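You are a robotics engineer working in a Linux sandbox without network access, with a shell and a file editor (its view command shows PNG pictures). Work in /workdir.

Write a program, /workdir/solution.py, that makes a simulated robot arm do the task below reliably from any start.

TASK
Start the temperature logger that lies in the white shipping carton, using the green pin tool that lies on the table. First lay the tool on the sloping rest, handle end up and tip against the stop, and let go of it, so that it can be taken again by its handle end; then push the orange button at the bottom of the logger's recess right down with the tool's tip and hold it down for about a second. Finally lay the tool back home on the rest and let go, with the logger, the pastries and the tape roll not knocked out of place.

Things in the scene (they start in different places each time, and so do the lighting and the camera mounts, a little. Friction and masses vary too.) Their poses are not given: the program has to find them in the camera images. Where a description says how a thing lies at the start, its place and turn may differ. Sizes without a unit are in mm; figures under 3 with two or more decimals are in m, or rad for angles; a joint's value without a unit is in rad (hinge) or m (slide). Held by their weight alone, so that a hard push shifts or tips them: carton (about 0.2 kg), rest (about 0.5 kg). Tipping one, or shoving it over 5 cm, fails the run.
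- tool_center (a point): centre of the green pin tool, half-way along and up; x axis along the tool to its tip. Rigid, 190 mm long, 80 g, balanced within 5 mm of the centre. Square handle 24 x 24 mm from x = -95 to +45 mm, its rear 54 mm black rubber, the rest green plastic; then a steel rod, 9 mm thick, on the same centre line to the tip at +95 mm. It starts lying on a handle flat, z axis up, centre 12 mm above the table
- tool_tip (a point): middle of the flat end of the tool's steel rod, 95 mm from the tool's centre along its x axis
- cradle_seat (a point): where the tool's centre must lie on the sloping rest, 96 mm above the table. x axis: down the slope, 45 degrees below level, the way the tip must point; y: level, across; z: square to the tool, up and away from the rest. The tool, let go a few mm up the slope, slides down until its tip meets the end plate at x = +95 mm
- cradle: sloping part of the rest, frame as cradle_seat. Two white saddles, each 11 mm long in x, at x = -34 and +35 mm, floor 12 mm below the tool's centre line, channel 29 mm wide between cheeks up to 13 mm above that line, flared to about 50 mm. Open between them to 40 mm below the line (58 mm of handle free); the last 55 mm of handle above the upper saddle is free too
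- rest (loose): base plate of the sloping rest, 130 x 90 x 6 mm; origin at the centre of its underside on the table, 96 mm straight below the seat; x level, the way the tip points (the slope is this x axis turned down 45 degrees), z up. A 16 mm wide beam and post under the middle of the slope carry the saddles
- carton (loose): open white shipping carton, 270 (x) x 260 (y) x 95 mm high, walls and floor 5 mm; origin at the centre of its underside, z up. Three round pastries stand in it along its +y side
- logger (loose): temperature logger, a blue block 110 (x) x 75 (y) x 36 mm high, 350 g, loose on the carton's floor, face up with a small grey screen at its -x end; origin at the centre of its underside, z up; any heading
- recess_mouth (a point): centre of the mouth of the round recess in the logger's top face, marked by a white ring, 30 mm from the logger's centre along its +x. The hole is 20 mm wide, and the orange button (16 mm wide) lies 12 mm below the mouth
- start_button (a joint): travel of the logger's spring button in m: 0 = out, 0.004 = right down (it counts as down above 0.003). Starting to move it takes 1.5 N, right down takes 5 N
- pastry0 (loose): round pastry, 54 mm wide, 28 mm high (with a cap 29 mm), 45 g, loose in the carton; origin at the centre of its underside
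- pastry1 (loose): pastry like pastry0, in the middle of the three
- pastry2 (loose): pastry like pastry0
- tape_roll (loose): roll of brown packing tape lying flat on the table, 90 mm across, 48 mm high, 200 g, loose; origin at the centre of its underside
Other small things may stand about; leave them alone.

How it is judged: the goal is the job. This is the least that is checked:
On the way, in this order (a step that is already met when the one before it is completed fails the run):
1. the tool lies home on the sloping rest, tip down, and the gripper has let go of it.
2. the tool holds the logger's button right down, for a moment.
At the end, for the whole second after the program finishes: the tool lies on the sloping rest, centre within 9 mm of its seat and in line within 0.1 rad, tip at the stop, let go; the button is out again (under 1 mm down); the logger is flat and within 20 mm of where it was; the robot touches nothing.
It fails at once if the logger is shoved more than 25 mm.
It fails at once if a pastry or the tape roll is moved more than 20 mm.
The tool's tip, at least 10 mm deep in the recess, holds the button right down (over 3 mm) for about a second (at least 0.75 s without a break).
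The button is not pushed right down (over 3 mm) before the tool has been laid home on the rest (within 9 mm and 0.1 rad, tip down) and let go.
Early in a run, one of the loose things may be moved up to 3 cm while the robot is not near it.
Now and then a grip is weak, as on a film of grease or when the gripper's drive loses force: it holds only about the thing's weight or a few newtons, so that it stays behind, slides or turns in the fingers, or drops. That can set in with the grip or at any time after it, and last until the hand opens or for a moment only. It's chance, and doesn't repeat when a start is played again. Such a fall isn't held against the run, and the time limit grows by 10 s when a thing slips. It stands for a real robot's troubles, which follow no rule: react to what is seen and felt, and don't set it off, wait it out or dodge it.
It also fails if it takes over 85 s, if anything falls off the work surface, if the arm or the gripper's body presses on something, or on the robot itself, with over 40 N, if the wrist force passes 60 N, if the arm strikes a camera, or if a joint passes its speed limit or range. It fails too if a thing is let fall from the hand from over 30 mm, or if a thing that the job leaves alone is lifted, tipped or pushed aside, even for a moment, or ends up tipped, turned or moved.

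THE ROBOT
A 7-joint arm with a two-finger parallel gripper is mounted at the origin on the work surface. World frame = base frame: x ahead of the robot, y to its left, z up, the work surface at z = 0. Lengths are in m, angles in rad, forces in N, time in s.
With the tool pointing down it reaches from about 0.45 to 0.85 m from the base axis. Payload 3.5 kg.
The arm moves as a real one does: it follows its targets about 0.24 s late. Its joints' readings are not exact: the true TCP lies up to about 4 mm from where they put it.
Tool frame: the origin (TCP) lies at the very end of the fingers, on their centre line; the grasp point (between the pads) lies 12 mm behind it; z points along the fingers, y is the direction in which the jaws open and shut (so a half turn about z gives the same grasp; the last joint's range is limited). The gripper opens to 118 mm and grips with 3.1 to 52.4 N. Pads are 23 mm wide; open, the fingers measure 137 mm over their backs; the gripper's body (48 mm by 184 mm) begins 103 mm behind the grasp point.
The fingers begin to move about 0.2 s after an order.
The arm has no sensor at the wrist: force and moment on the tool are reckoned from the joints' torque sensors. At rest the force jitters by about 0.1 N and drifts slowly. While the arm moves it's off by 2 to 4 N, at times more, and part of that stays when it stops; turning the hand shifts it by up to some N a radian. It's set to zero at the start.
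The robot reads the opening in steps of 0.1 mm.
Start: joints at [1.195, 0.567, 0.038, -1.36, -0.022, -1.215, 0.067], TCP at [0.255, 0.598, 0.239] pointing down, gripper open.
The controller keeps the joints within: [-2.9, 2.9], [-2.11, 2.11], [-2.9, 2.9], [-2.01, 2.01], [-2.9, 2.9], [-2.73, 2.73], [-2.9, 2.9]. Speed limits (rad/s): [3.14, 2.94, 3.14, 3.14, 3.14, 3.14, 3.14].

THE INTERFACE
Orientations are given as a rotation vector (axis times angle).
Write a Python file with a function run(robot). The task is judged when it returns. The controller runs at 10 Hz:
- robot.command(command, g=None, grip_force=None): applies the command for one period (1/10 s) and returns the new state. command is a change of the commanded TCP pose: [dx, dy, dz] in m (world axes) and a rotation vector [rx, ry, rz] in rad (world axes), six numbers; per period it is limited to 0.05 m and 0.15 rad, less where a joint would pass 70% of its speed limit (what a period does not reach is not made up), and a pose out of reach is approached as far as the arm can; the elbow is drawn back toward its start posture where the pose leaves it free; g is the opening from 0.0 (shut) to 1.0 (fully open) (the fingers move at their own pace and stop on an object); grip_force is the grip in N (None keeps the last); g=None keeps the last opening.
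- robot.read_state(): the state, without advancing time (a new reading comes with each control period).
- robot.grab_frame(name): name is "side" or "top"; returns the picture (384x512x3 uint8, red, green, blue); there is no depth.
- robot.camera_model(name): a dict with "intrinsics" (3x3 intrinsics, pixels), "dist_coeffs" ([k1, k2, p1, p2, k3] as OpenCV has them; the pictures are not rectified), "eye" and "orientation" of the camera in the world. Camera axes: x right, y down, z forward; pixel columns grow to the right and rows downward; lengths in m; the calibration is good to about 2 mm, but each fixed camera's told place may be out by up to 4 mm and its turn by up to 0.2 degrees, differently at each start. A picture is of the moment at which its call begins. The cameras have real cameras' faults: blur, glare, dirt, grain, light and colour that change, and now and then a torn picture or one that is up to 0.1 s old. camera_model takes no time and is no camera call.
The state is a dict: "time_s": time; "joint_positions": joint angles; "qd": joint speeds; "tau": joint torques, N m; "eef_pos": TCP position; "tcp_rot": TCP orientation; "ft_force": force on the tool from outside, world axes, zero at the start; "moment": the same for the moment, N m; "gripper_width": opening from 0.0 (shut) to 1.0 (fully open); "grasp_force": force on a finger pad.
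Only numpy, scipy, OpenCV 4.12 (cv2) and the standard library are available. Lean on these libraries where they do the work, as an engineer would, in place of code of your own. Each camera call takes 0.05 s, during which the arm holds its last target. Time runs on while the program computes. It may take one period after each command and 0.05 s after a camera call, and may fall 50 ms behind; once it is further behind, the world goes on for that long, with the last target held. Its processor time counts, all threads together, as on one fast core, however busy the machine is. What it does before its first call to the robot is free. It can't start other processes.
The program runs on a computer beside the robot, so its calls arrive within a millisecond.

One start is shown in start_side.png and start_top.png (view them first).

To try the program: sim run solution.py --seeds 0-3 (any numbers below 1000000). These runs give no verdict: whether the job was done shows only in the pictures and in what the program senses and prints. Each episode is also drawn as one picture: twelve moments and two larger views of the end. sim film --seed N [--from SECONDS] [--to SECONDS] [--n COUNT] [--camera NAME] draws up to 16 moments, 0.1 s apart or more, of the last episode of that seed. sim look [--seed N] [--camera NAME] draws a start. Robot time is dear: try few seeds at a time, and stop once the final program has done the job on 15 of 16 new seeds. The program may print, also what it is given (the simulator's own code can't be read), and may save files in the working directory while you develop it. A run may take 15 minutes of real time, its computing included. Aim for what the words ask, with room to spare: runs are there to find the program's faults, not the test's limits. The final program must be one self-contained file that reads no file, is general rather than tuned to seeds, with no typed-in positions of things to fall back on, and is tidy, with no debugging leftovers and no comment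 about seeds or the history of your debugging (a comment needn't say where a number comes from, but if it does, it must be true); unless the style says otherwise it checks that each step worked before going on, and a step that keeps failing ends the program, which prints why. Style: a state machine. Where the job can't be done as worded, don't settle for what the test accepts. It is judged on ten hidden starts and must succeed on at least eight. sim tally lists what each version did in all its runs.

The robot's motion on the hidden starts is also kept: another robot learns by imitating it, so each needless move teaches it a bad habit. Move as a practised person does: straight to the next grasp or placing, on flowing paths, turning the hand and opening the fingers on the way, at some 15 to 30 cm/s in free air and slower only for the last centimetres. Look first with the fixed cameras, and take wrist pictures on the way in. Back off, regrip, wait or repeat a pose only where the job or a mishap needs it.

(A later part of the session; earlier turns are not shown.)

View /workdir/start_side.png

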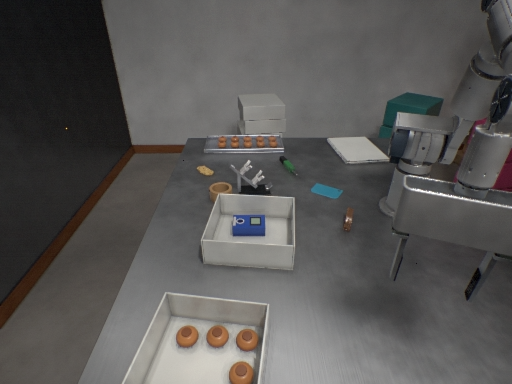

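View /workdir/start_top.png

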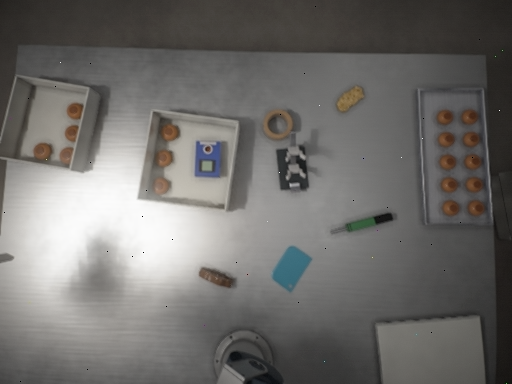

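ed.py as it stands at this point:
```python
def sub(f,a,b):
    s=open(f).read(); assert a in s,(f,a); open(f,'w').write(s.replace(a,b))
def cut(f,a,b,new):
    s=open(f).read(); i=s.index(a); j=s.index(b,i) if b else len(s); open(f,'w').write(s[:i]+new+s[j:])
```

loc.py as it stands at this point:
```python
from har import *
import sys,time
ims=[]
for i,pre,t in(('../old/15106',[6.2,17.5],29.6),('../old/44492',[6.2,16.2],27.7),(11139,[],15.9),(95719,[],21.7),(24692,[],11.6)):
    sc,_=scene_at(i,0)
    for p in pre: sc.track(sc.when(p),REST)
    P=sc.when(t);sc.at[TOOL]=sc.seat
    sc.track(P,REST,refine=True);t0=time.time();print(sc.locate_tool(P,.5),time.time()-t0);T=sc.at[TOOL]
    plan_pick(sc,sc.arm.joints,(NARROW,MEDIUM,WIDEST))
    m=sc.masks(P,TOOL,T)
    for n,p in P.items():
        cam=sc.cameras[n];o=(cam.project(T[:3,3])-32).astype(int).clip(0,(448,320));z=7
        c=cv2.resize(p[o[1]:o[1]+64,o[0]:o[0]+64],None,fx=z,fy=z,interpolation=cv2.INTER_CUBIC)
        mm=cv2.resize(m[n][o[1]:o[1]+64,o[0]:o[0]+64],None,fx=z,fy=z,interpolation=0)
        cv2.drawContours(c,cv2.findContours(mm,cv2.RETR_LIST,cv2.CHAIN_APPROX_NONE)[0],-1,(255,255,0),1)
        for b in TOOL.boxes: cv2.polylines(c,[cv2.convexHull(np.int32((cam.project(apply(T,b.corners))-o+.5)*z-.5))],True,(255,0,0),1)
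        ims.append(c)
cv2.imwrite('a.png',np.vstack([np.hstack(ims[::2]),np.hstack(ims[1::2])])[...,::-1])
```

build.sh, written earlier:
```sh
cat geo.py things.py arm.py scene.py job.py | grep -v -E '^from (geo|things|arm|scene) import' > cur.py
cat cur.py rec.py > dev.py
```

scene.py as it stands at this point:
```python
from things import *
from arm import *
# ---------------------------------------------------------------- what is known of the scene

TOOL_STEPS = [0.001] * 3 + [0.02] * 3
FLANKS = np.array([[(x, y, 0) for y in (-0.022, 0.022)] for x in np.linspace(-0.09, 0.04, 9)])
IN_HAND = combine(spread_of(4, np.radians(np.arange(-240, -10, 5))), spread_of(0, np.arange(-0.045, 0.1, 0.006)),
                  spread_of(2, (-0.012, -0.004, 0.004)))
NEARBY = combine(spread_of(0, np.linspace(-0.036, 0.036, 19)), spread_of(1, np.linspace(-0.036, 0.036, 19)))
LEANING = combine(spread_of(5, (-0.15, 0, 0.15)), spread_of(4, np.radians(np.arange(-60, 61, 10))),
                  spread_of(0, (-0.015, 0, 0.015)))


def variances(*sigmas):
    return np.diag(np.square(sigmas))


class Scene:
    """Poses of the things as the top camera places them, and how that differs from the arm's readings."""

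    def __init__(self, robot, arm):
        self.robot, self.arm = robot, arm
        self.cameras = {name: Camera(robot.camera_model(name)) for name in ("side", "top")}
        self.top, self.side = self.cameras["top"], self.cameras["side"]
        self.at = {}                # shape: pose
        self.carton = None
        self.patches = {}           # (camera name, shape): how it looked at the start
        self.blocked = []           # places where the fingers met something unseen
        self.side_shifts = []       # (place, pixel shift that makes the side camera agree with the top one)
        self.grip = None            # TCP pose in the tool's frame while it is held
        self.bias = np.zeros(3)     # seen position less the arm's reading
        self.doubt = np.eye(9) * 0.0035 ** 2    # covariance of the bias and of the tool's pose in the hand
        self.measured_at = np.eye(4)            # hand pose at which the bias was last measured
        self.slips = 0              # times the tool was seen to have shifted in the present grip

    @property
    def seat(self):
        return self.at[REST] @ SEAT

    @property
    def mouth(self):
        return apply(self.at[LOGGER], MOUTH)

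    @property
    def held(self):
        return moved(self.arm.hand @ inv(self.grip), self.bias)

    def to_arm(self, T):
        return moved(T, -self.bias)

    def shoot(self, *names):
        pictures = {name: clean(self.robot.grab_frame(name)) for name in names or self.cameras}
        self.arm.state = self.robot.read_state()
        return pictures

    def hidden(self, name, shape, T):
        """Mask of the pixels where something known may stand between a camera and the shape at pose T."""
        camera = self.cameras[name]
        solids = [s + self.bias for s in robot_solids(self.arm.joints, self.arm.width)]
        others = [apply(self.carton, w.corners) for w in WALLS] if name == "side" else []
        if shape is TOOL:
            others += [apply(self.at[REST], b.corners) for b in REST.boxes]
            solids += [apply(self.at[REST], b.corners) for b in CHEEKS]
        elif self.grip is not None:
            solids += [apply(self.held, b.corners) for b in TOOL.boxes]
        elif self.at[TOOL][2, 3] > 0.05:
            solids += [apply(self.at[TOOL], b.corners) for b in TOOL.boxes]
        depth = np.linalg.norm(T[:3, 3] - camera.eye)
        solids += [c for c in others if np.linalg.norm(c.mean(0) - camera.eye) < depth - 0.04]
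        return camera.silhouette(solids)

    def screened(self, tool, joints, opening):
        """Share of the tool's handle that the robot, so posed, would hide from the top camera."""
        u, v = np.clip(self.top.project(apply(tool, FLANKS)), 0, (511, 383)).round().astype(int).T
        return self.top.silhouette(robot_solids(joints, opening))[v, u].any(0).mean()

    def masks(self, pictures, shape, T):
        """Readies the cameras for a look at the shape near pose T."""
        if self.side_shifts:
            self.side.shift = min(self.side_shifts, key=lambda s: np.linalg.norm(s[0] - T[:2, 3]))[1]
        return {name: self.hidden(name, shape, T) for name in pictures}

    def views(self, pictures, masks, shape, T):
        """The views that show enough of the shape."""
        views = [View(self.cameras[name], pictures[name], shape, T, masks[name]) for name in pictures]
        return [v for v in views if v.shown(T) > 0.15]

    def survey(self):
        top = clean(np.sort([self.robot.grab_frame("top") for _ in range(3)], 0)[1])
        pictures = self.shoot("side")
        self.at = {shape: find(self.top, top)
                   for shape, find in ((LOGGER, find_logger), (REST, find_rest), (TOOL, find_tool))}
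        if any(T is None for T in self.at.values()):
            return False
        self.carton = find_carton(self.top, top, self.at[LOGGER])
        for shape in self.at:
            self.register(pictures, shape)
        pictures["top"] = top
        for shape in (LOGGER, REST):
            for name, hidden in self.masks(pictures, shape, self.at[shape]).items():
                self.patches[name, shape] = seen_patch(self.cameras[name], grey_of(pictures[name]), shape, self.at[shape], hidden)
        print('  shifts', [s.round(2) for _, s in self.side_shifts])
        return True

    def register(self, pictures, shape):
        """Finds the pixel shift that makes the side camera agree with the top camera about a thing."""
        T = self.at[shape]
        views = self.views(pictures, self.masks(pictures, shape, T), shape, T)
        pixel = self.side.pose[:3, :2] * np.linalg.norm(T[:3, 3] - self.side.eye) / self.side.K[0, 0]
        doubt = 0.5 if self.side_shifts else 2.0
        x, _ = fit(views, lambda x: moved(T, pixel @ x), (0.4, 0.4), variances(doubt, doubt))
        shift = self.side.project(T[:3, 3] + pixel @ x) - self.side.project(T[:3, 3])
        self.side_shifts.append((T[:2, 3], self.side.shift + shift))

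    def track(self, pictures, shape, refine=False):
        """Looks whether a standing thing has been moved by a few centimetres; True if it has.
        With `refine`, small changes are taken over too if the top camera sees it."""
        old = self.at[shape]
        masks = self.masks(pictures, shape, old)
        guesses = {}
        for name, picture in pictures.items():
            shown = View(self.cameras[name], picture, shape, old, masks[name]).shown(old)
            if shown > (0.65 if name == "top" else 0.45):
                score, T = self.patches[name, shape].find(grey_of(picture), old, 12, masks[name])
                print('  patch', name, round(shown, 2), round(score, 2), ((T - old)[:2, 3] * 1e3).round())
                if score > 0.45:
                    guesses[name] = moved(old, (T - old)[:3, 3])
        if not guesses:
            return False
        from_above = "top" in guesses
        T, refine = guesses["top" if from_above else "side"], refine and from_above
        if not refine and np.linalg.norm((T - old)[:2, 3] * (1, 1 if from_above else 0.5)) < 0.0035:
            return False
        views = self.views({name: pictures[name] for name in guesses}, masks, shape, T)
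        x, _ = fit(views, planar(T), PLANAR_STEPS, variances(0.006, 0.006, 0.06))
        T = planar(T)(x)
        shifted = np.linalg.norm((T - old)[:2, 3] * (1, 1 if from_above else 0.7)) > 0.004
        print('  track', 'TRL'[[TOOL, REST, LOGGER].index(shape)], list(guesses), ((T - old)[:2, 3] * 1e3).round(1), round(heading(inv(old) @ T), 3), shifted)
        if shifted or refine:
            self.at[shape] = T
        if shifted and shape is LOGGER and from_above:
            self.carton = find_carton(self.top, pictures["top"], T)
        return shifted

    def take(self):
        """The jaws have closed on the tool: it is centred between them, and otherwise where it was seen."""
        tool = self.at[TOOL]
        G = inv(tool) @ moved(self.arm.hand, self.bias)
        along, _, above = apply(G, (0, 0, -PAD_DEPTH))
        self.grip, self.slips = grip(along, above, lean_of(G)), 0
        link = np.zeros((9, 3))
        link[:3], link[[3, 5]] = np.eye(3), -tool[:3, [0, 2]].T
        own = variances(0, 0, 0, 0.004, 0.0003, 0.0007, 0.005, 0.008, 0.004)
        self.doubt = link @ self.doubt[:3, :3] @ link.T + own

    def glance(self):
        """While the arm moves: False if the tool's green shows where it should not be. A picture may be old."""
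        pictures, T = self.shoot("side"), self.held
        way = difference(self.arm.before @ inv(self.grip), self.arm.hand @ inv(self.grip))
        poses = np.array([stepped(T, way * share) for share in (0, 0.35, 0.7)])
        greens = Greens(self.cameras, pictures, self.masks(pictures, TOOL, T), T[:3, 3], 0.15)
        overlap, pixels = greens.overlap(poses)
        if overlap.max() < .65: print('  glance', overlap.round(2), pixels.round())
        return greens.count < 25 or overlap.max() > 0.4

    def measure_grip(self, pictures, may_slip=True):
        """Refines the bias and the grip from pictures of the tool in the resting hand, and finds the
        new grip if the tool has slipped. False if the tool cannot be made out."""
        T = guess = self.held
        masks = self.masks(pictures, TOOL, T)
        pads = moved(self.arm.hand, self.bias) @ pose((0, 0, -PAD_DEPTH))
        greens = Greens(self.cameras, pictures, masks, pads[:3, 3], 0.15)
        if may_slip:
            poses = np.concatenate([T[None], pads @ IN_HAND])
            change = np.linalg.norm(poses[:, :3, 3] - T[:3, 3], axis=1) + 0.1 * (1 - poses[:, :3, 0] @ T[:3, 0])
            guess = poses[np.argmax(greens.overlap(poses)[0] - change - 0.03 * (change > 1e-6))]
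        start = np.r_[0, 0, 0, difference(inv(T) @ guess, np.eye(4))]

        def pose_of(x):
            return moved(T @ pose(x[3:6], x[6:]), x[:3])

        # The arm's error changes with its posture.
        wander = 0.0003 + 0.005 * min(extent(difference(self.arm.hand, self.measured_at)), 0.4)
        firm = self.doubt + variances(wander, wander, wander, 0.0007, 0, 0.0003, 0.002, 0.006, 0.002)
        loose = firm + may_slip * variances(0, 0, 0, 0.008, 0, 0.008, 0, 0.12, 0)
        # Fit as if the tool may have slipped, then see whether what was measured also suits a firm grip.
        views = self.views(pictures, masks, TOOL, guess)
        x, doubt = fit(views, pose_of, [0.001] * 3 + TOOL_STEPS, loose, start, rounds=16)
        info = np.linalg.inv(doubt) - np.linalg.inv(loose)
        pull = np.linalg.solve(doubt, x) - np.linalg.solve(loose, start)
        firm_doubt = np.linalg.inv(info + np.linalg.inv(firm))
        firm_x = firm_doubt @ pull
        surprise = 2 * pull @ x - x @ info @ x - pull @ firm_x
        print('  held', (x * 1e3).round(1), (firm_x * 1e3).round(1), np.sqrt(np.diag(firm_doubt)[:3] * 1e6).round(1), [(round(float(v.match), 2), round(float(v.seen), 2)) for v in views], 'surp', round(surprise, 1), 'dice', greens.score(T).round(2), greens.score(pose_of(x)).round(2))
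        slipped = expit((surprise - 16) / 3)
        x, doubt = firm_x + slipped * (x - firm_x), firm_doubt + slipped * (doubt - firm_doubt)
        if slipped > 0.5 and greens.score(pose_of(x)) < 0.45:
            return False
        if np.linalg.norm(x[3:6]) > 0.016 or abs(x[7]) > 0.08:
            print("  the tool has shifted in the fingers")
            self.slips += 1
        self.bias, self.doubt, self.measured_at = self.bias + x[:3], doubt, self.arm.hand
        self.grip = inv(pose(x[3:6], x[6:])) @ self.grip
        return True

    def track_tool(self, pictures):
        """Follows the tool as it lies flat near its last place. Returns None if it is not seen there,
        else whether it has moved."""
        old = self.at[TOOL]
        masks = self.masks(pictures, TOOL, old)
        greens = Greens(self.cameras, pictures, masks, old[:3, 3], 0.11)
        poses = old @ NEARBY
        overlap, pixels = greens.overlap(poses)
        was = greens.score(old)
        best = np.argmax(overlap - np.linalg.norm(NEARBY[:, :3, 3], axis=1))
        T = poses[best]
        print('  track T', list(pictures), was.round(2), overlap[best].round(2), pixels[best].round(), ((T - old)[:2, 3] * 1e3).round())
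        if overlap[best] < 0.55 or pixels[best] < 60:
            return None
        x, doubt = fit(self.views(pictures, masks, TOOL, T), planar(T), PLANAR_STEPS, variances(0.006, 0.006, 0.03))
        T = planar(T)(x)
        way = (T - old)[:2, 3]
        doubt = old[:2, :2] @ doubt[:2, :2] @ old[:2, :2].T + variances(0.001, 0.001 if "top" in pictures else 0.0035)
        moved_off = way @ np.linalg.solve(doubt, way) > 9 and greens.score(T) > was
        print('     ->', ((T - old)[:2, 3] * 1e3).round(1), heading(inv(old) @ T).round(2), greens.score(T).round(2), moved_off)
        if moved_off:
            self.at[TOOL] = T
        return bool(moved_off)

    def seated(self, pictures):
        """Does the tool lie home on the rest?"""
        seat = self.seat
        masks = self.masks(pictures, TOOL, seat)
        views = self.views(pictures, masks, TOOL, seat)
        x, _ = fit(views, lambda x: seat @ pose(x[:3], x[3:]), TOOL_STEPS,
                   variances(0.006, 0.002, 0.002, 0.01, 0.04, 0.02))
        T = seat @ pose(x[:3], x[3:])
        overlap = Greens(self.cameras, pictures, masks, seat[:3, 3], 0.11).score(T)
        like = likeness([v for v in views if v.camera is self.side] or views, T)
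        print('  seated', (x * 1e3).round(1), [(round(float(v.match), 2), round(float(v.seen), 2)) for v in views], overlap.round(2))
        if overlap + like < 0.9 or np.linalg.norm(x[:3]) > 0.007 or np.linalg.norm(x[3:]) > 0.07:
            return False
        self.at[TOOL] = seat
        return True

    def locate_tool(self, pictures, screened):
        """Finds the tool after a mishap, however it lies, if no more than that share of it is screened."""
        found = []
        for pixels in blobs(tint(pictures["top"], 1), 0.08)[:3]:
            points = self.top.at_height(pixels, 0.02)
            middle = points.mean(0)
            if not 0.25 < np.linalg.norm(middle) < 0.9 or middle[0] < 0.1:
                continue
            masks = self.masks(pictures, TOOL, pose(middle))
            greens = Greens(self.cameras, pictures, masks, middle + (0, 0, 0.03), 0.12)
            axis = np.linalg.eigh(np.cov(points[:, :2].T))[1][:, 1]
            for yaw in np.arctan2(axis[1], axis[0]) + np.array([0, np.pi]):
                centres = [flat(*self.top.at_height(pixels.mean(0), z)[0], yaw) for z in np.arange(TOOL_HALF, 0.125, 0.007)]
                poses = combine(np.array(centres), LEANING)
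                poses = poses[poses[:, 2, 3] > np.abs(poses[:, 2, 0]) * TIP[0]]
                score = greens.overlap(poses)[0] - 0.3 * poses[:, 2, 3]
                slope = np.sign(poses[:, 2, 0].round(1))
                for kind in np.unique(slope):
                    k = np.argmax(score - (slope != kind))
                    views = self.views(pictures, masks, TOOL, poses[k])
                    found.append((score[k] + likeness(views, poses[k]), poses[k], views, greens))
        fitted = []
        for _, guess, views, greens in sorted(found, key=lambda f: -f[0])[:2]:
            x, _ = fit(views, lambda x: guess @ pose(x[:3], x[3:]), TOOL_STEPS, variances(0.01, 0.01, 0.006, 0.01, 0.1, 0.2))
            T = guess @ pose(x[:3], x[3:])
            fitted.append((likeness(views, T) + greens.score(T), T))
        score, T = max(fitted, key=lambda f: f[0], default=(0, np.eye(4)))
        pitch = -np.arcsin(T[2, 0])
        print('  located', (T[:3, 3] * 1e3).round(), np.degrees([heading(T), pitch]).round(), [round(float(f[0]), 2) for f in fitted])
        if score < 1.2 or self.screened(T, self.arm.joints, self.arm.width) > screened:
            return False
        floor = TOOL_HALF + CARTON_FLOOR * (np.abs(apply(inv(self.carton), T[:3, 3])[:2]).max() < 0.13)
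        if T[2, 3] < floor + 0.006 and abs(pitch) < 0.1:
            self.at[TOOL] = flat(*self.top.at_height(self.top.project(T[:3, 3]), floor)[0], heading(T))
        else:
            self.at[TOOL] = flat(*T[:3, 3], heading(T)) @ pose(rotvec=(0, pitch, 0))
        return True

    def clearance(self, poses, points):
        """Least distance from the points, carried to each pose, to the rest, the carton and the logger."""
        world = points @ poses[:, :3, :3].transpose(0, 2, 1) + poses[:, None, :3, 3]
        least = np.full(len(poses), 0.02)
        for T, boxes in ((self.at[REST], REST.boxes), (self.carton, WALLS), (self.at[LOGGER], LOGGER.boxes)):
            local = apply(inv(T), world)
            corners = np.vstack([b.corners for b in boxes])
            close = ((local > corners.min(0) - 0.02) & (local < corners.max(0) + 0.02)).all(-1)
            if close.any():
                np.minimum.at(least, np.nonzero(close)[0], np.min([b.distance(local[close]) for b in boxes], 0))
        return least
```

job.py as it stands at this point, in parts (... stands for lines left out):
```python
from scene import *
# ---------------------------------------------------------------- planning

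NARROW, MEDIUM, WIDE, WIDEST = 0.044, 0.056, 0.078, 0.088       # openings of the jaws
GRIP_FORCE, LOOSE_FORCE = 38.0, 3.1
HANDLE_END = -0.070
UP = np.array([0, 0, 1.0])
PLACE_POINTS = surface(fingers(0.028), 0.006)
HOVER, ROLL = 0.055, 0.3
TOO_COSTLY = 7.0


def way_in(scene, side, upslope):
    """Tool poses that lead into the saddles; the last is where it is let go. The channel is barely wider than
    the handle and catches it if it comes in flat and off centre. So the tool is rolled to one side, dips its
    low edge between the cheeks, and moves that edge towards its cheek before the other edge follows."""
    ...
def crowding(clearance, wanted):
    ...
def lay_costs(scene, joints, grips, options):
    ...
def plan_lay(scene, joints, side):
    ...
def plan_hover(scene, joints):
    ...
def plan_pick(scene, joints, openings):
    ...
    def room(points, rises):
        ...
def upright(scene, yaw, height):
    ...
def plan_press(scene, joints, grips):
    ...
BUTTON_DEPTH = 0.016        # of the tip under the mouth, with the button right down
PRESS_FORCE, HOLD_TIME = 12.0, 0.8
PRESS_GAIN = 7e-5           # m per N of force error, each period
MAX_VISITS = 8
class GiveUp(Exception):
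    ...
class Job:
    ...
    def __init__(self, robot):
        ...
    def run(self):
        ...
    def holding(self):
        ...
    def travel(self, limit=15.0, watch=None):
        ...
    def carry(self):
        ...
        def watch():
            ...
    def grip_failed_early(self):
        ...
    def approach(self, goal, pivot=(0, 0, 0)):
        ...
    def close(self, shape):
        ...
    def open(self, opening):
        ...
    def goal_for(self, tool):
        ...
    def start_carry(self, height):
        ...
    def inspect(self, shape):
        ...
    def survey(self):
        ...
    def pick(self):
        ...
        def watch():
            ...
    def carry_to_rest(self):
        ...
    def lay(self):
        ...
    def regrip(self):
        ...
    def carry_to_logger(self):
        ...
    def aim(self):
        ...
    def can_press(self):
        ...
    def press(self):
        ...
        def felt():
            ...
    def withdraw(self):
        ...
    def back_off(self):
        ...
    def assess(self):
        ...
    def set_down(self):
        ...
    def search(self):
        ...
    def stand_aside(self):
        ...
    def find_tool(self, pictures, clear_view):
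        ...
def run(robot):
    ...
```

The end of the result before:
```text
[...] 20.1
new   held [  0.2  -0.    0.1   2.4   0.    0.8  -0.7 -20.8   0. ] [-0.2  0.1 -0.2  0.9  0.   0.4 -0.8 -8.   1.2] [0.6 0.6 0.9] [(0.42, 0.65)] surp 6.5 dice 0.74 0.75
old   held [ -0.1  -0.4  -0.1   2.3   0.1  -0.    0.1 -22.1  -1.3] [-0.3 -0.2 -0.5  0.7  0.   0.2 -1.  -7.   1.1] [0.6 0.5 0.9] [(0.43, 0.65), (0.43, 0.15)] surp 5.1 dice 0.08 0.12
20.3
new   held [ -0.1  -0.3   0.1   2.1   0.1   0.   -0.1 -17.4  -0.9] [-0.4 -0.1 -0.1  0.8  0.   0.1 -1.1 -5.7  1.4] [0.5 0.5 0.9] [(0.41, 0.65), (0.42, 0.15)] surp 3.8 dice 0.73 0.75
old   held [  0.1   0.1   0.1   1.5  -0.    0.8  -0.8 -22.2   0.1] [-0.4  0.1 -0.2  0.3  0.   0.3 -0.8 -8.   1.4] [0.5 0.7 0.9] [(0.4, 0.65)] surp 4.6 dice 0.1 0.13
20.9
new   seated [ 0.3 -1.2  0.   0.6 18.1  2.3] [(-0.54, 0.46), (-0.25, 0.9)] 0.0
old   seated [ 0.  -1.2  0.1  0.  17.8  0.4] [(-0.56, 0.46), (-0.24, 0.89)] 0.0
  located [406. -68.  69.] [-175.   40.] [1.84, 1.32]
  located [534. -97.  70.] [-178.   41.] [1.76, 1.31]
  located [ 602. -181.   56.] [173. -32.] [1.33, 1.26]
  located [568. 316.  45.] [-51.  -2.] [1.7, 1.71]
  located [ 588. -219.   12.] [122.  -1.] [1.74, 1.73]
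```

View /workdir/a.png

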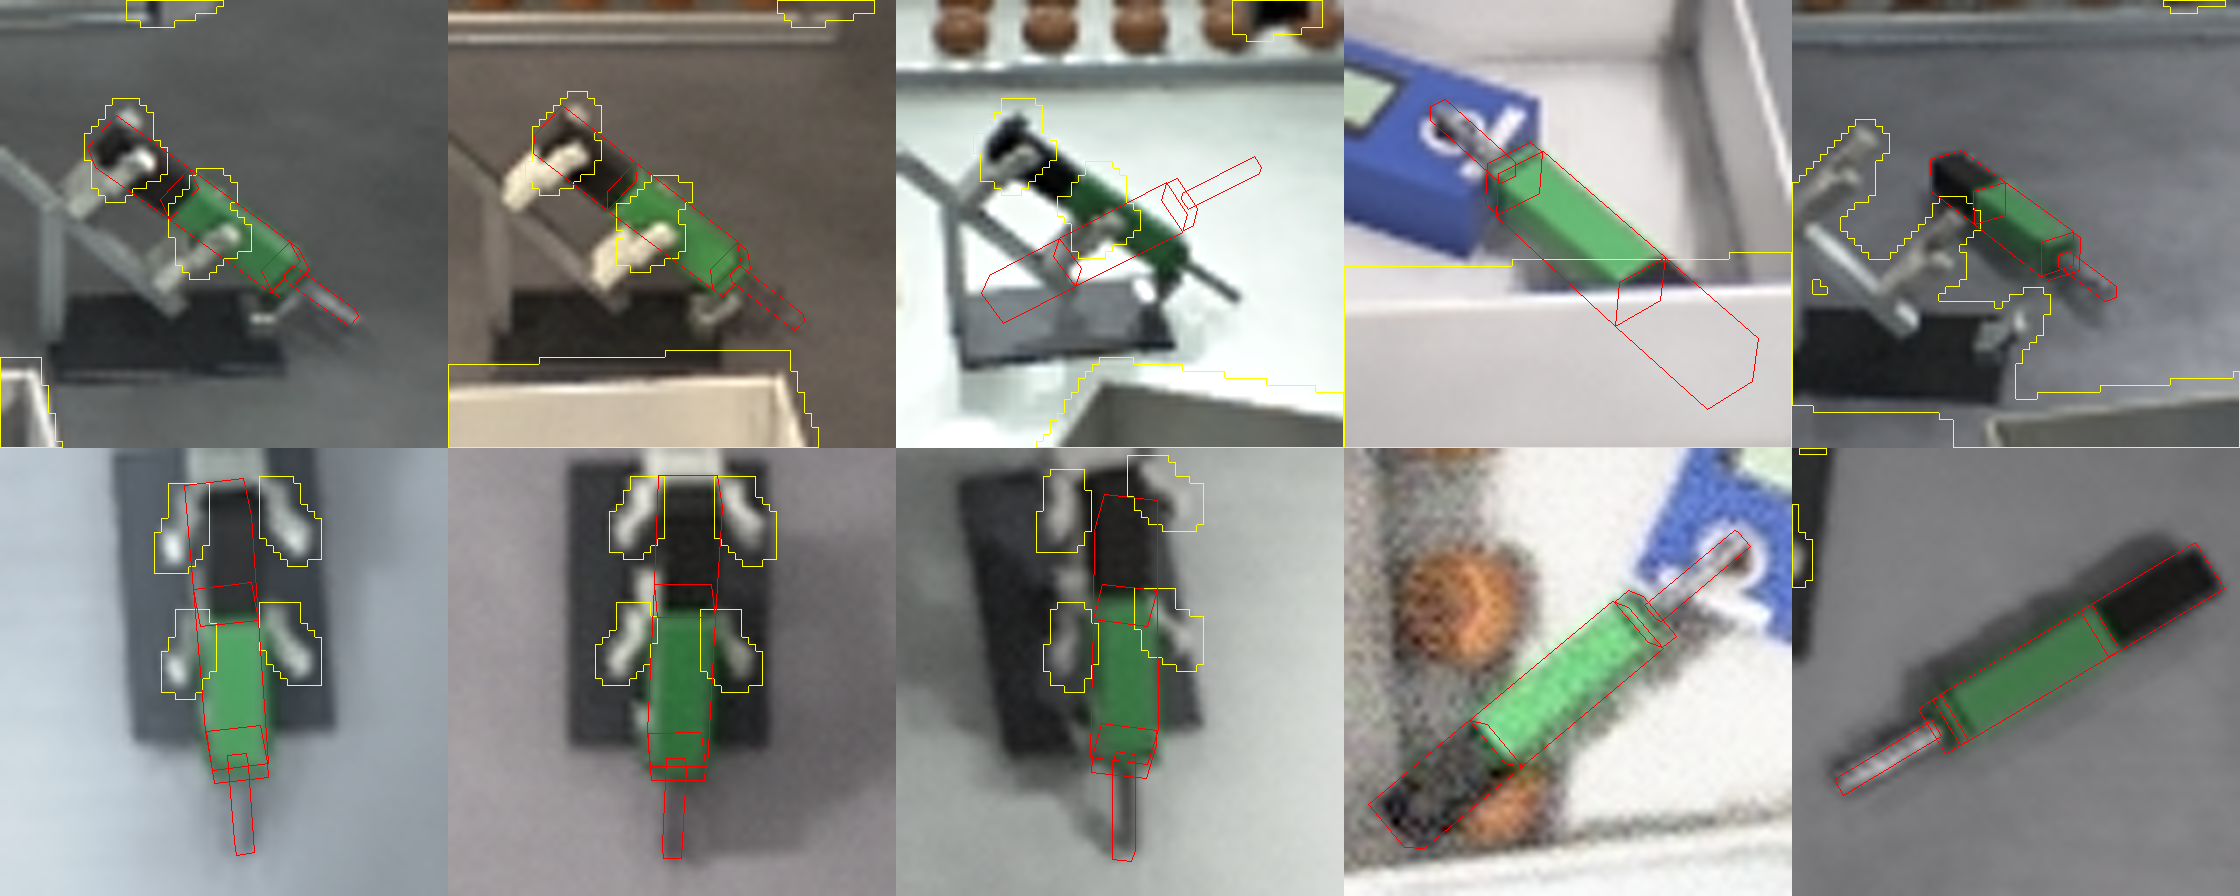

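```bash
cd /workdir && export OPENBLAS_NUM_THREADS=1 && python - <<'E'
from ed import *
cut('scene.py','    def locate_tool','        pitch = -np.arcsin','''    def tool_guesses(self, pictures):
        """Likely poses of a fallen tool for each green patch in the top picture: (score, pose, views, greens)."""
        for pixels in blobs(tint(pictures["top"], 1), 0.06)[:3]:
            points = self.top.at_height(pixels, 0.02)
            middle = points.mean(0)
            if not 0.25 < np.linalg.norm(middle) < 0.9 or middle[0] < 0.1:
                continue
            masks = self.masks(pictures, TOOL, pose(middle))
            greens = Greens(self.cameras, pictures, masks, middle + UP * 0.03, 0.12)
            centres = [self.top.at_height(pixels.mean(0), z)[0] for z in np.arange(TOOL_HALF, 0.125, 0.007)]
            axis = np.linalg.eigh(np.cov(points[:, :2].T))[1][:, 1]
            families = [self.seat @ ON_SLOPE]
            for yaw in np.arctan2(axis[1], axis[0]) + np.array([0, np.pi]):
                poses = combine(np.array([flat(*centre, yaw) for centre in centres]), LEANING)
                poses = poses[poses[:, 2, 3] > np.abs(poses[:, 2, 0]) * TIP[0]]
                poses = poses[self.clearance(poses, SPINE) > 0.002]
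                slope = np.sign(poses[:, 2, 0].round(1))
                families += [poses[slope == kind] for kind in np.unique(slope)]
            for poses in families:
                scores = greens.overlap(poses)[0] - 0.3 * poses[:, 2, 3]
                T = poses[scores.argmax()]
                views = self.views(pictures, masks, TOOL, T)
                yield scores.max() + likeness(views, T), T, views, greens

    def locate_tool(self, pictures, screened):
        """Finds the tool after a mishap, however it lies, if no more than that share of it is screened."""
        fitted = []
        for _, guess, views, greens in sorted(self.tool_guesses(pictures), key=lambda g: -g[0])[:2]:
            T = fit_freely(views, guess, variances(0.01, 0.01, 0.006, 0.01, 0.1, 0.2))
            fitted.append((likeness(views, T) + greens.score(T), T))
        score, T = max(fitted, key=lambda f: f[0], default=(0, np.eye(4)))
''')
sub('scene.py','class Scene:','''def fit_freely(views, T, prior):
    x, _ = fit(views, lambda x: T @ pose(x[:3], x[3:]), TOOL_STEPS, prior)
    return T @ pose(x[:3], x[3:])


class Scene:''')
sub('scene.py','''        x, _ = fit(views, lambda x: seat @ pose(x[:3], x[3:]), TOOL_STEPS,
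                   variances(0.006, 0.002, 0.002, 0.01, 0.04, 0.02))
        T = seat @ pose(x[:3], x[3:])
''','''        T = fit_freely(views, seat, variances(0.006, 0.002, 0.002, 0.01, 0.04, 0.02))
        x = difference(inv(seat) @ T, np.eye(4))
''')
sub('scene.py','\n\n\ndef variances','''
ON_SLOPE = combine(spread_of(0, np.arange(-0.02, 0.08, 0.007)), spread_of(2, (0, 0.005, 0.01)), spread_of(4, (0, -0.1)))
SPINE = np.linspace(-TIP, TIP, 24)


def variances''')
sub('job.py','UP = np.array([0, 0, 1.0])\n','')
sub('geo.py','\ndef pose(','UP = np.array([0, 0, 1.0])\n\n\ndef pose(')
sub('geo.py','--- poses\nUP','--- poses\n\nUP')
sub('scene.py','''new grip if the tool has slipped. False if the tool cannot be made out."""''','''new grip if the tool has slipped. True if the tool was found about where it was expected."""''')
sub('scene.py','firm_doubt + slipped * (doubt - firm_doubt)','firm_doubt + slipped * (doubt + (loose - firm) / 10 - firm_doubt)')
sub('scene.py','''@ self.grip
        return True
''','''@ self.grip
        return slipped < 0.4
''')
E
sh build.sh; python loc.py | grep -E 'located|True|False$'; echo '{67933:[(2,5.2,"limp",99)], 96346:[(2,7.6,"drop",1)], 30495:[(2,0.9,"limp",99)]}' > faults.txt; sim run dev.py --seeds 15,16,17,19 | grep -v -E 'shifts|drawn|patch'
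```

```text
  track R ['side', 'top'] [12.7 10.8] -0.084 True
  track R ['side'] [14.3  4.7] -0.095 True
  located [406. -70.  69.] [180.  38.] [1.86, 1.84]
True 0.40622735023498535
  track R ['side'] [15.3 -4.9] 0.074 True
  located [534. -97.  70.] [-179.   40.] [1.76, 1.77]
True 0.4227566719055176
  located [ 604. -179.   68.] [-172.   42.] [1.51, 1.57]
True 0.4084951877593994
  located [568. 316.  43.] [-50.  -3.] [1.7, 1.71]
True 0.4956955909729004
  located [ 587. -219.   12.] [122.  -1.] [1.74, 1.74]
True 0.3397822380065918
seed 15: ran (27.92 s, 1.52 s of it while the program computed)
  peaks (forces smoothed over 0.04 s; joint_speed as a share of its limit): {'wrist_N': 27.26, 'joint_speed': 0.42}
  printed:
    id 67933 [(2, 5.2, 'limp', 99)]
      0.0 s  survey
      0.2 s  pick
      pick [15.  0. -0.] 35.0 0.0 0.0 0.078
      track T ['top'] 0.0 0.89 454.0 [ -8. -27.]
         -> [-11.9 -23.7] -0.0 0.89 True
      track T ['side'] 0.76 0.82 186.0 [-2. -8.]
         -> [-1.  -3.4] 0.0 0.8 False
      track R ['side', 'top'] [-0.1 -0. ] -0.001 False
      held [-1.7  1.  -1.1 -3.8 -0.  -0.1 -0.   2.8 -0.5] [-1.7  1.  -1.1 -3.8 -0.  -0.1 -0.   2.8 -0.5] [2.  2.2 3.7] [(0.04, 0.67)] surp 0.8 dice 0.56 0.51
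      6.3 s  carry_to_rest
      hover 1 [-0.15  0.  ] 0.0 [0.76, 0.18]
      glance [0.59 0.57 0.4 ] [ 82.  89. 100.]
      glance [0.56 0.62 0.64] [136. 126. 121.]
      held [ -0.1  -0.4   2.4   1.3  -0.    1.5   1.2 -28.7   2.3] [ -0.7  -0.3   2.6   0.7  -0.1   1.    1.  -15.9   1.4] [0.9 0.6 1.3] [(0.19, 0.71), (0.71, 0.5)] surp 7.6 dice 0.85 0.91
      9.5 s  lay
      seated [ 0.7  0.2  2.  -1.   8.4  0.6] [(0.32, 0.42)] 0.83
     11.8 s  regrip
      press 65.0 -60.0 0.33
      track L ['side', 'top'] [-0. -0.] -0.006 False
     13.7 s  carry_to_logger
     16.9 s  aim
      held [ 1.4  0.7 -0.1 -1.7 -0.   0.6  0.2  0.4  0.4] [ 1.4  0.8 -0.2 -1.5 -0.   0.5  0.2  0.6  0.4] [0.7 1.2 1.6] [(0.44, 0.63), (0.22, 0.23)] surp 0.9 dice 0.67 0.68
     17.1 s  press
      contact [  1.1  -0.1 -14.5] [-0.9  1.1  7.3]
      track R ['side', 'top'] [-0.   0.6] 0.007 False
      hold [7, 7, 7, 6, 7, 7] [  1.7   0.4 -16.1]
     20.4 s  carry_to_rest
      hover -1 [0. 0.] 0.0 [0.0, 0.0]
      held [ -0.8  -1.7   0.3  -2.8  -0.    0.9  -1.1 -16.5  -0.4] [ -0.8  -1.6   0.9  -2.3  -0.1   0.5  -0.9 -10.5   0.2] [0.7 0.5 1. ] [(0.3, 0.64), (0.82, 0.54)] surp 4.9 dice 0.78 0.8
     23.6 s  lay
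     25.6 s  withdraw
      seated [-1.4 -2.3  0.7 -0.9  5.4 -4.5] [(0.4, 0.43), (0.91, 0.78)] 0.88
seed 16: ran (30.72 s, 2.47 s of it while the program computed)
  peaks (forces smoothed over 0.04 s; joint_speed as a share of its limit): {'wrist_N': 19.66, 'joint_speed': 0.43}
  printed:
    id 28489 []
      0.0 s  survey
      0.2 s  pick
      pick [-65.   0.  -2.] 25.0 0.0 0.0 0.078
      track T ['top'] 0.94 0.94 473.0 [0. 0.]
         -> [ 0.  -0.1] 0.0 0.94 False
      track T ['side'] 0.49 0.93 139.0 [ 1. 32.]
         -> [ 0.9 32.1] 0.0 0.93 True
      pick [-63.   0.  -0.] 35.0 2.92 0.0 0.056
      track R ['side', 'top'] [ 0.2 -0.3] -0.001 False
      held [ 0.4 -1.   0.6  0.1 -0.   0.  -0.4  0.9 -0.2] [ 0.4 -1.   0.6  0.1 -0.   0.  -0.4  0.9 -0.2] [2.8 2.6 3.7] [(0.39, 0.24)] surp 0.2 dice 0.84 0.81
      6.3 s  carry_to_rest
      hover 1 [0. 0.] 0.0 [0.0, 0.0]
      held [ 2.  -3.1  1.4  1.3 -0.  -1.4  0.1 80.7  0.9] [ 2.7 -2.7  1.1  2.2 -0.  -0.8  0.7 46.4  1.5] [0.7 0.6 1.3] [(0.57, 0.74), (0.78, 0.39)] surp 31.8 dice 0.74 0.8
      the tool has shifted in the fingers
      held [ 0.2 -0.  -0.   0.1 -0.1  0.9  0.2  7.   1.2] [ 0.1 -0.  -0.   0.1 -0.1  0.9  0.2  6.8  1.2] [0.6 0.5 1. ] [(0.44, 0.73), (0.71, 0.41)] surp 0.3 dice 0.8 0.81
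      9.8 s  carry_to_rest
      hover -1 [0. 0.] 0.0 [0.0, 0.0]
      held [ -0.6  -1.6   1.2   0.4   0.   -3.    0.1 -48.3   1. ] [ -0.3  -2.    0.3  -0.2  -0.   -0.9  -0.2 -16.7   2.9] [0.6 0.5 0.9] [(0.54, 0.72), (0.79, 0.44)] surp 19.3 dice 0.85 0.84
      held [-0.2 -0.5 -0.2 -0.3 -0.   0.3  0.2 10.   1.3] [-0.2 -0.5 -0.2 -0.2 -0.   0.2  0.2  8.5  1.4] [0.6 0.5 0.8] [(0.53, 0.72), (0.8, 0.43)] surp 1.0 dice 0.85 0.85
     12.1 s  lay
      seated [ -2.3  -2.    1.6  -0.7 -23.5   6.1] [(0.37, 0.29), (0.92, 0.55)] 0.9
     14.2 s  regrip
      press 50.0 -80.0 0.47
      track L ['side', 'top'] [ 0.  -0.1] -0.005 False
     15.7 s  carry_to_logger
     19.4 s  aim
      held [-1.3  2.7 -0.2 -5.8  0.  -1.1  0.6 12.6 -1.1] [-1.3  2.5  0.4 -5.2 -0.  -0.6  0.5  4.9 -1.6] [0.3 1.1 1.5] [(0.33, 0.7), (0.55, 0.41)] surp 4.8 dice 0.55 0.54
     19.5 s  press
      contact [  0.5  -0.7 -14.4] [-2.6 -0.2  9.9]
      track R ['side', 'top'] [0.5 2.4] 0.006 False
      hold [16, 16, 17, 18, 18] [  1.2  -1.9 -14.9]
     22.9 s  carry_to_rest
      hover -1 [0. 0.] 0.0 [0.0, 0.0]
      held [-0.4 -1.8  0.5  2.4 -0.  -1.1  0.4 12.2 -0.8] [-0.1 -1.9 -0.5  1.6 -0.  -0.2  0.6  6.8 -0.8] [0.8 0.6 1.2] [(0.51, 0.66), (0.83, 0.48)] surp 3.1 dice 0.87 0.86
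     26.4 s  lay
      track R ['side'] [1.5 0.8] 0.05 False
     28.4 s  withdraw
      seated [-3.  -1.4  1.4 -0.9 20.  -0. ] [(0.53, 0.55), (0.93, 0.84)] 0.88
seed 17: ran (50.28 s, 3.32 s of it while the program computed)
  peaks (forces smoothed over 0.04 s; joint_speed as a share of its limit): {'wrist_N': 25.72, 'joint_speed': 0.44}
  printed:
    id 96346 [(2, 7.6, 'drop', 1)]
      0.0 s  survey
      0.2 s  pick
      pick [-62.   0.   1.] 45.0 0.0 0.0 0.078
      track T ['top'] 0.93 0.96 510.0 [ 1. -4.]
         -> [-0.2 -0. ] 0.01 0.93 False
      track R ['top'] [15.  16.1] 0.0 True
      track T ['top'] 0.93 0.96 505.0 [ 1. -4.]
         -> [0.2 0. ] -0.0 0.93 False
      track R ['side', 'top'] [ 0.1 -0.1] 0.0 False
      held [-3.  -1.2  0.1  0.9 -0.1  0.  -0.5  0.6 -0.8] [-3.  -1.2  0.1  0.9 -0.1  0.  -0.5  0.6 -0.8] [0.6 1.8 3.7] [(0.61, 0.48), (0.92, 0.87)] surp 0.8 dice 0.9 0.94
      6.3 s  carry_to_rest
      hover -1 [0. 0.] 0.0 [0.06, 0.0]
      held [ 0.3  5.9  1.3 -6.1 -0.1  2.1  1.4 32.2 -1.2] [ 0.2  6.2  2.6 -4.5 -0.   1.   1.  16.3 -2. ] [0.8 0.7 1.5] [(0.7, 0.7), (0.73, 0.45)] surp 15.0 dice 0.85 0.93
      held [-0.2  0.3 -0.1 -1.4 -0.  -0.1  0.7 15.5  0.3] [-0.2  0.3 -0.1 -1.1 -0.  -0.2  0.7 13.   0.4] [0.6 0.5 1.2] [(0.71, 0.69), (0.78, 0.44)] surp 0.9 dice 0.9 0.9
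     10.3 s  lay
      seated [ -1.9  -1.2   2.1  -1.3  -3.2 -16.5] [(0.8, 0.28), (0.8, 0.51)] 0.89
     12.6 s  regrip
      press 60.0 -40.0 0.27
      track L ['side', 'top'] [0. 0.] 0.0 False
     13.9 s  carry_to_logger
     17.0 s  aim
      held [ 0.  -0.2 -0.2 -3.   0.   1.7  0.2 -0.2 -1. ] [-0.3 -0.  -0.3 -3.   0.1  1.2  0.4  1.2 -0.7] [0.5 0.9 1.1] [(0.84, 0.65), (0.61, 0.21)] surp 2.0 dice 0.76 0.77
     17.1 s  press
      contact [  1.2  -0.5 -14. ] [-1.6  0.5  9.5]
      track R ['side', 'top'] [0.1 0.5] -0.006 False
      hold [12, 11, 11, 10, 9, 8] [  1.   -0.6 -14. ]
     20.5 s  carry_to_rest
      hover -1 [0. 0.] 0.0 [0.0, 0.0]
      glance [0. 0. 0.] [522. 529. 542.]
      glance [0. 0. 0.] [349. 340. 345.]
     22.0 s  assess
     22.6 s  search
      seated [-3.7  0.1  0.1 -0.1  7.3  2.3] [(0.25, 0.55), (0.05, 0.5)] 0.02
      located [0. 0. 0.] [ 0. -0.] []
     23.2 s  stand_aside
      track L ['side', 'top'] [-3.7 -2.6] -0.0 True
      seated [-0.1 -0.   0.4  0.1  5.7  1.8] [(0.33, 0.53), (-0.12, 0.91)] 0.03
      located [658.  35.  66.] [ 57. -37.] [1.75, 1.24]
     25.1 s  pick
      pick [-5.  0. -3.] -20.0 0.0 442.66 0.044
      held [-0.2  0.7 -1.2 -1.   0.  -0.1 -0.1  1.4  0. ] [-0.2  0.7 -1.2 -1.   0.  -0.1 -0.1  1.4  0. ] [1.7 1.9 1.7] [(-0.62, 0.47)] surp 0.6 dice 0.44 0.38
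     32.1 s  carry_to_rest
      hover -1 [ 0.15 -0.25] 0.0 [440.9, 639.49]
     32.1 s  set_down
     36.5 s  back_off
     37.3 s  assess
     37.6 s  search
      seated [-0.4  0.7  0.7  0.1 10.4 -0.9] [(0.36, 0.52), (-0.14, 0.91)] 0.04
      track T ['side', 'top'] 0.87 0.93 665.0 [-5.  3.]
         -> [-3.7  6.5] 0.0 0.93 True
     37.8 s  pick
      pick [-62.   0.   1.] 45.0 0.0 0.0 0.044
      track R ['side', 'top'] [-0.5 -2.3] -0.042 False
      held [-2.4  0.1 -0.7 -1.  -0.1 -0.  -0.1  0.1 -0. ] [-2.4  0.1 -0.7 -1.  -0.1 -0.  -0.1  0.1 -0. ] [0.6 1.7 2.2] [(0.65, 0.48), (0.92, 0.86)] surp 0.9 dice 0.89 0.93
     42.3 s  carry_to_rest
      hover -1 [0. 0.] 0.0 [0.09, 0.01]
      held [ 0.4 -2.1 -1.4 -3.8 -0.   2.9  0.6 28.2 -0.5] [ 0.6 -1.8  0.5 -1.8  0.   1.8  0.8 12.5 -0.7] [0.8 0.6 1.4] [(0.76, 0.69), (0.77, 0.41)] surp 11.0 dice 0.91 0.91
     45.9 s  lay
     48.0 s  withdraw
      seated [-2.5 -1.3  1.9 -2.  -2.2 -9.1] [(0.79, 0.55), (0.84, 0.53)] 0.94
seed 19: ran (29.02 s, 2.08 s of it while the program computed)
  peaks (forces smoothed over 0.04 s; joint_speed as a share of its limit): {'wrist_N': 12.47, 'joint_speed': 0.48}
  printed:
    id 30495 [(2, 0.9, 'limp', 99)]
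      0.0 s  survey
      0.2 s  pick
      pick [19.  0.  1.] 45.0 0.01 0.82 0.078
      track R ['top'] [-28.5   0.9] -0.002 True
      track T ['top'] 0.91 0.92 471.0 [4. 2.]
         -> [0.  0.1] 0.0 0.91 False
      track T ['side'] 0.84 0.84 210.0 [0. 0.]
         -> [0.3 0. ] 0.01 0.84 False
      track R ['side', 'top'] [-0.2 -0.1] 0.0 False
      held [-1.8  3.  -0.5 -0.7 -0.1  0.  -0.1 -3.5  0.3] [-1.8  3.  -0.5 -0.7 -0.1  0.  -0.1 -3.5  0.3] [1.2 0.9 3.6] [(0.58, 0.68), (0.58, 0.3)] surp 0.9 dice 0.83 0.81
      6.2 s  carry_to_rest
      hover 1 [-0.15  0.  ] 0.0 [11.06, 1.2]
      glance [0.59 0.57 0.28] [ 92. 114. 144.]
      held [ -0.2  -1.4  -4.6   2.8   0.    1.6   1.1 -41.7   0.3] [ -0.3  -1.   -4.8   1.9  -0.1   1.2   1.1 -20.2  -0.2] [0.8 0.6 1.3] [(0.5, 0.78), (0.44, 0.45)] surp 14.6 dice 0.8 0.79
      9.3 s  lay
      seated [ 0.2  0.6  2.9 -0.8  1.  -0.2] [(0.4, 0.42), (0.7, 0.2)] 0.8
     11.6 s  regrip
      press 80.0 -60.0 0.29
     13.5 s  carry_to_logger
     16.8 s  aim
      held [ -2.6  -2.4  -1.2   6.2   0.  -13.7   0.4  11.3  -0.8] [-0.4 -6.9  0.8  6.4 -0.4 -7.5  0.2 -0.6 -2. ] [0.6 1.1 1.4] [(0.41, 0.64), (0.45, 0.75)] surp 68.6 dice 0.71 0.86
      held [-0.2 -0.7 -0.1  2.6 -0.   1.7  0.4 10.2  0.4] [-0.2 -0.7 -0.1  2.3 -0.   1.6  0.3  9.9  0.4] [0.5 0.9 1.1] [(0.33, 0.66), (0.4, 0.73)] surp 1.5 dice 0.83 0.83
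     17.2 s  press
      contact [  0.4   0.8 -10.2] [-1.4  0.4  7.2]
      track R ['top'] [-0.9 -0.2] 0.004 False
      hold [7, 8, 7, 8, 8, 8, 8] [  0.6   0.9 -11.9]
     20.0 s  carry_to_rest
      hover -1 [0.15 0.  ] 0.0 [0.0, 0.0]
      held [  1.    3.3  -0.9 -17.    0.    9.   -0.6  15.8   0.3] [ 1.4  5.2  5.4 -8.1 -0.2  2.1 -0.3 -6.  -0.7] [0.7 0.7 1. ] [(0.47, 0.6), (0.78, 0.54)] surp 90.3 dice 0.7 0.89
      the tool has shifted in the fingers
      held [ -0.6   0.1   0.1  -0.9  -0.   -0.8  -0.3 -12.9  -0.7] [ -0.6   0.1   0.1  -0.8  -0.   -0.8  -0.3 -11.8  -0.7] [0.6 0.6 1. ] [(0.49, 0.6), (0.77, 0.53)] surp 0.8 dice 0.89 0.88
     23.5 s  carry_to_rest
      hover -1 [0.15 0.  ] 0.0 [0.0, 0.0]
      held [-0.3 -0.5  0.1  0.4 -0.  -0.1  1.3 -3.5  0.2] [-0.3 -0.5  0.1  0.2 -0.  -0.1  1.3 -1.7  0.2] [0.6 0.5 0.9] [(0.44, 0.6), (0.72, 0.49)] surp 1.1 dice 0.9 0.9
     24.7 s  lay
     26.7 s  withdraw
      seated [-1.  -0.7  2.6 -0.4 -7.4 -1.8] [(0.59, 0.47), (0.92, 0.66)] 0.88
4 run
```

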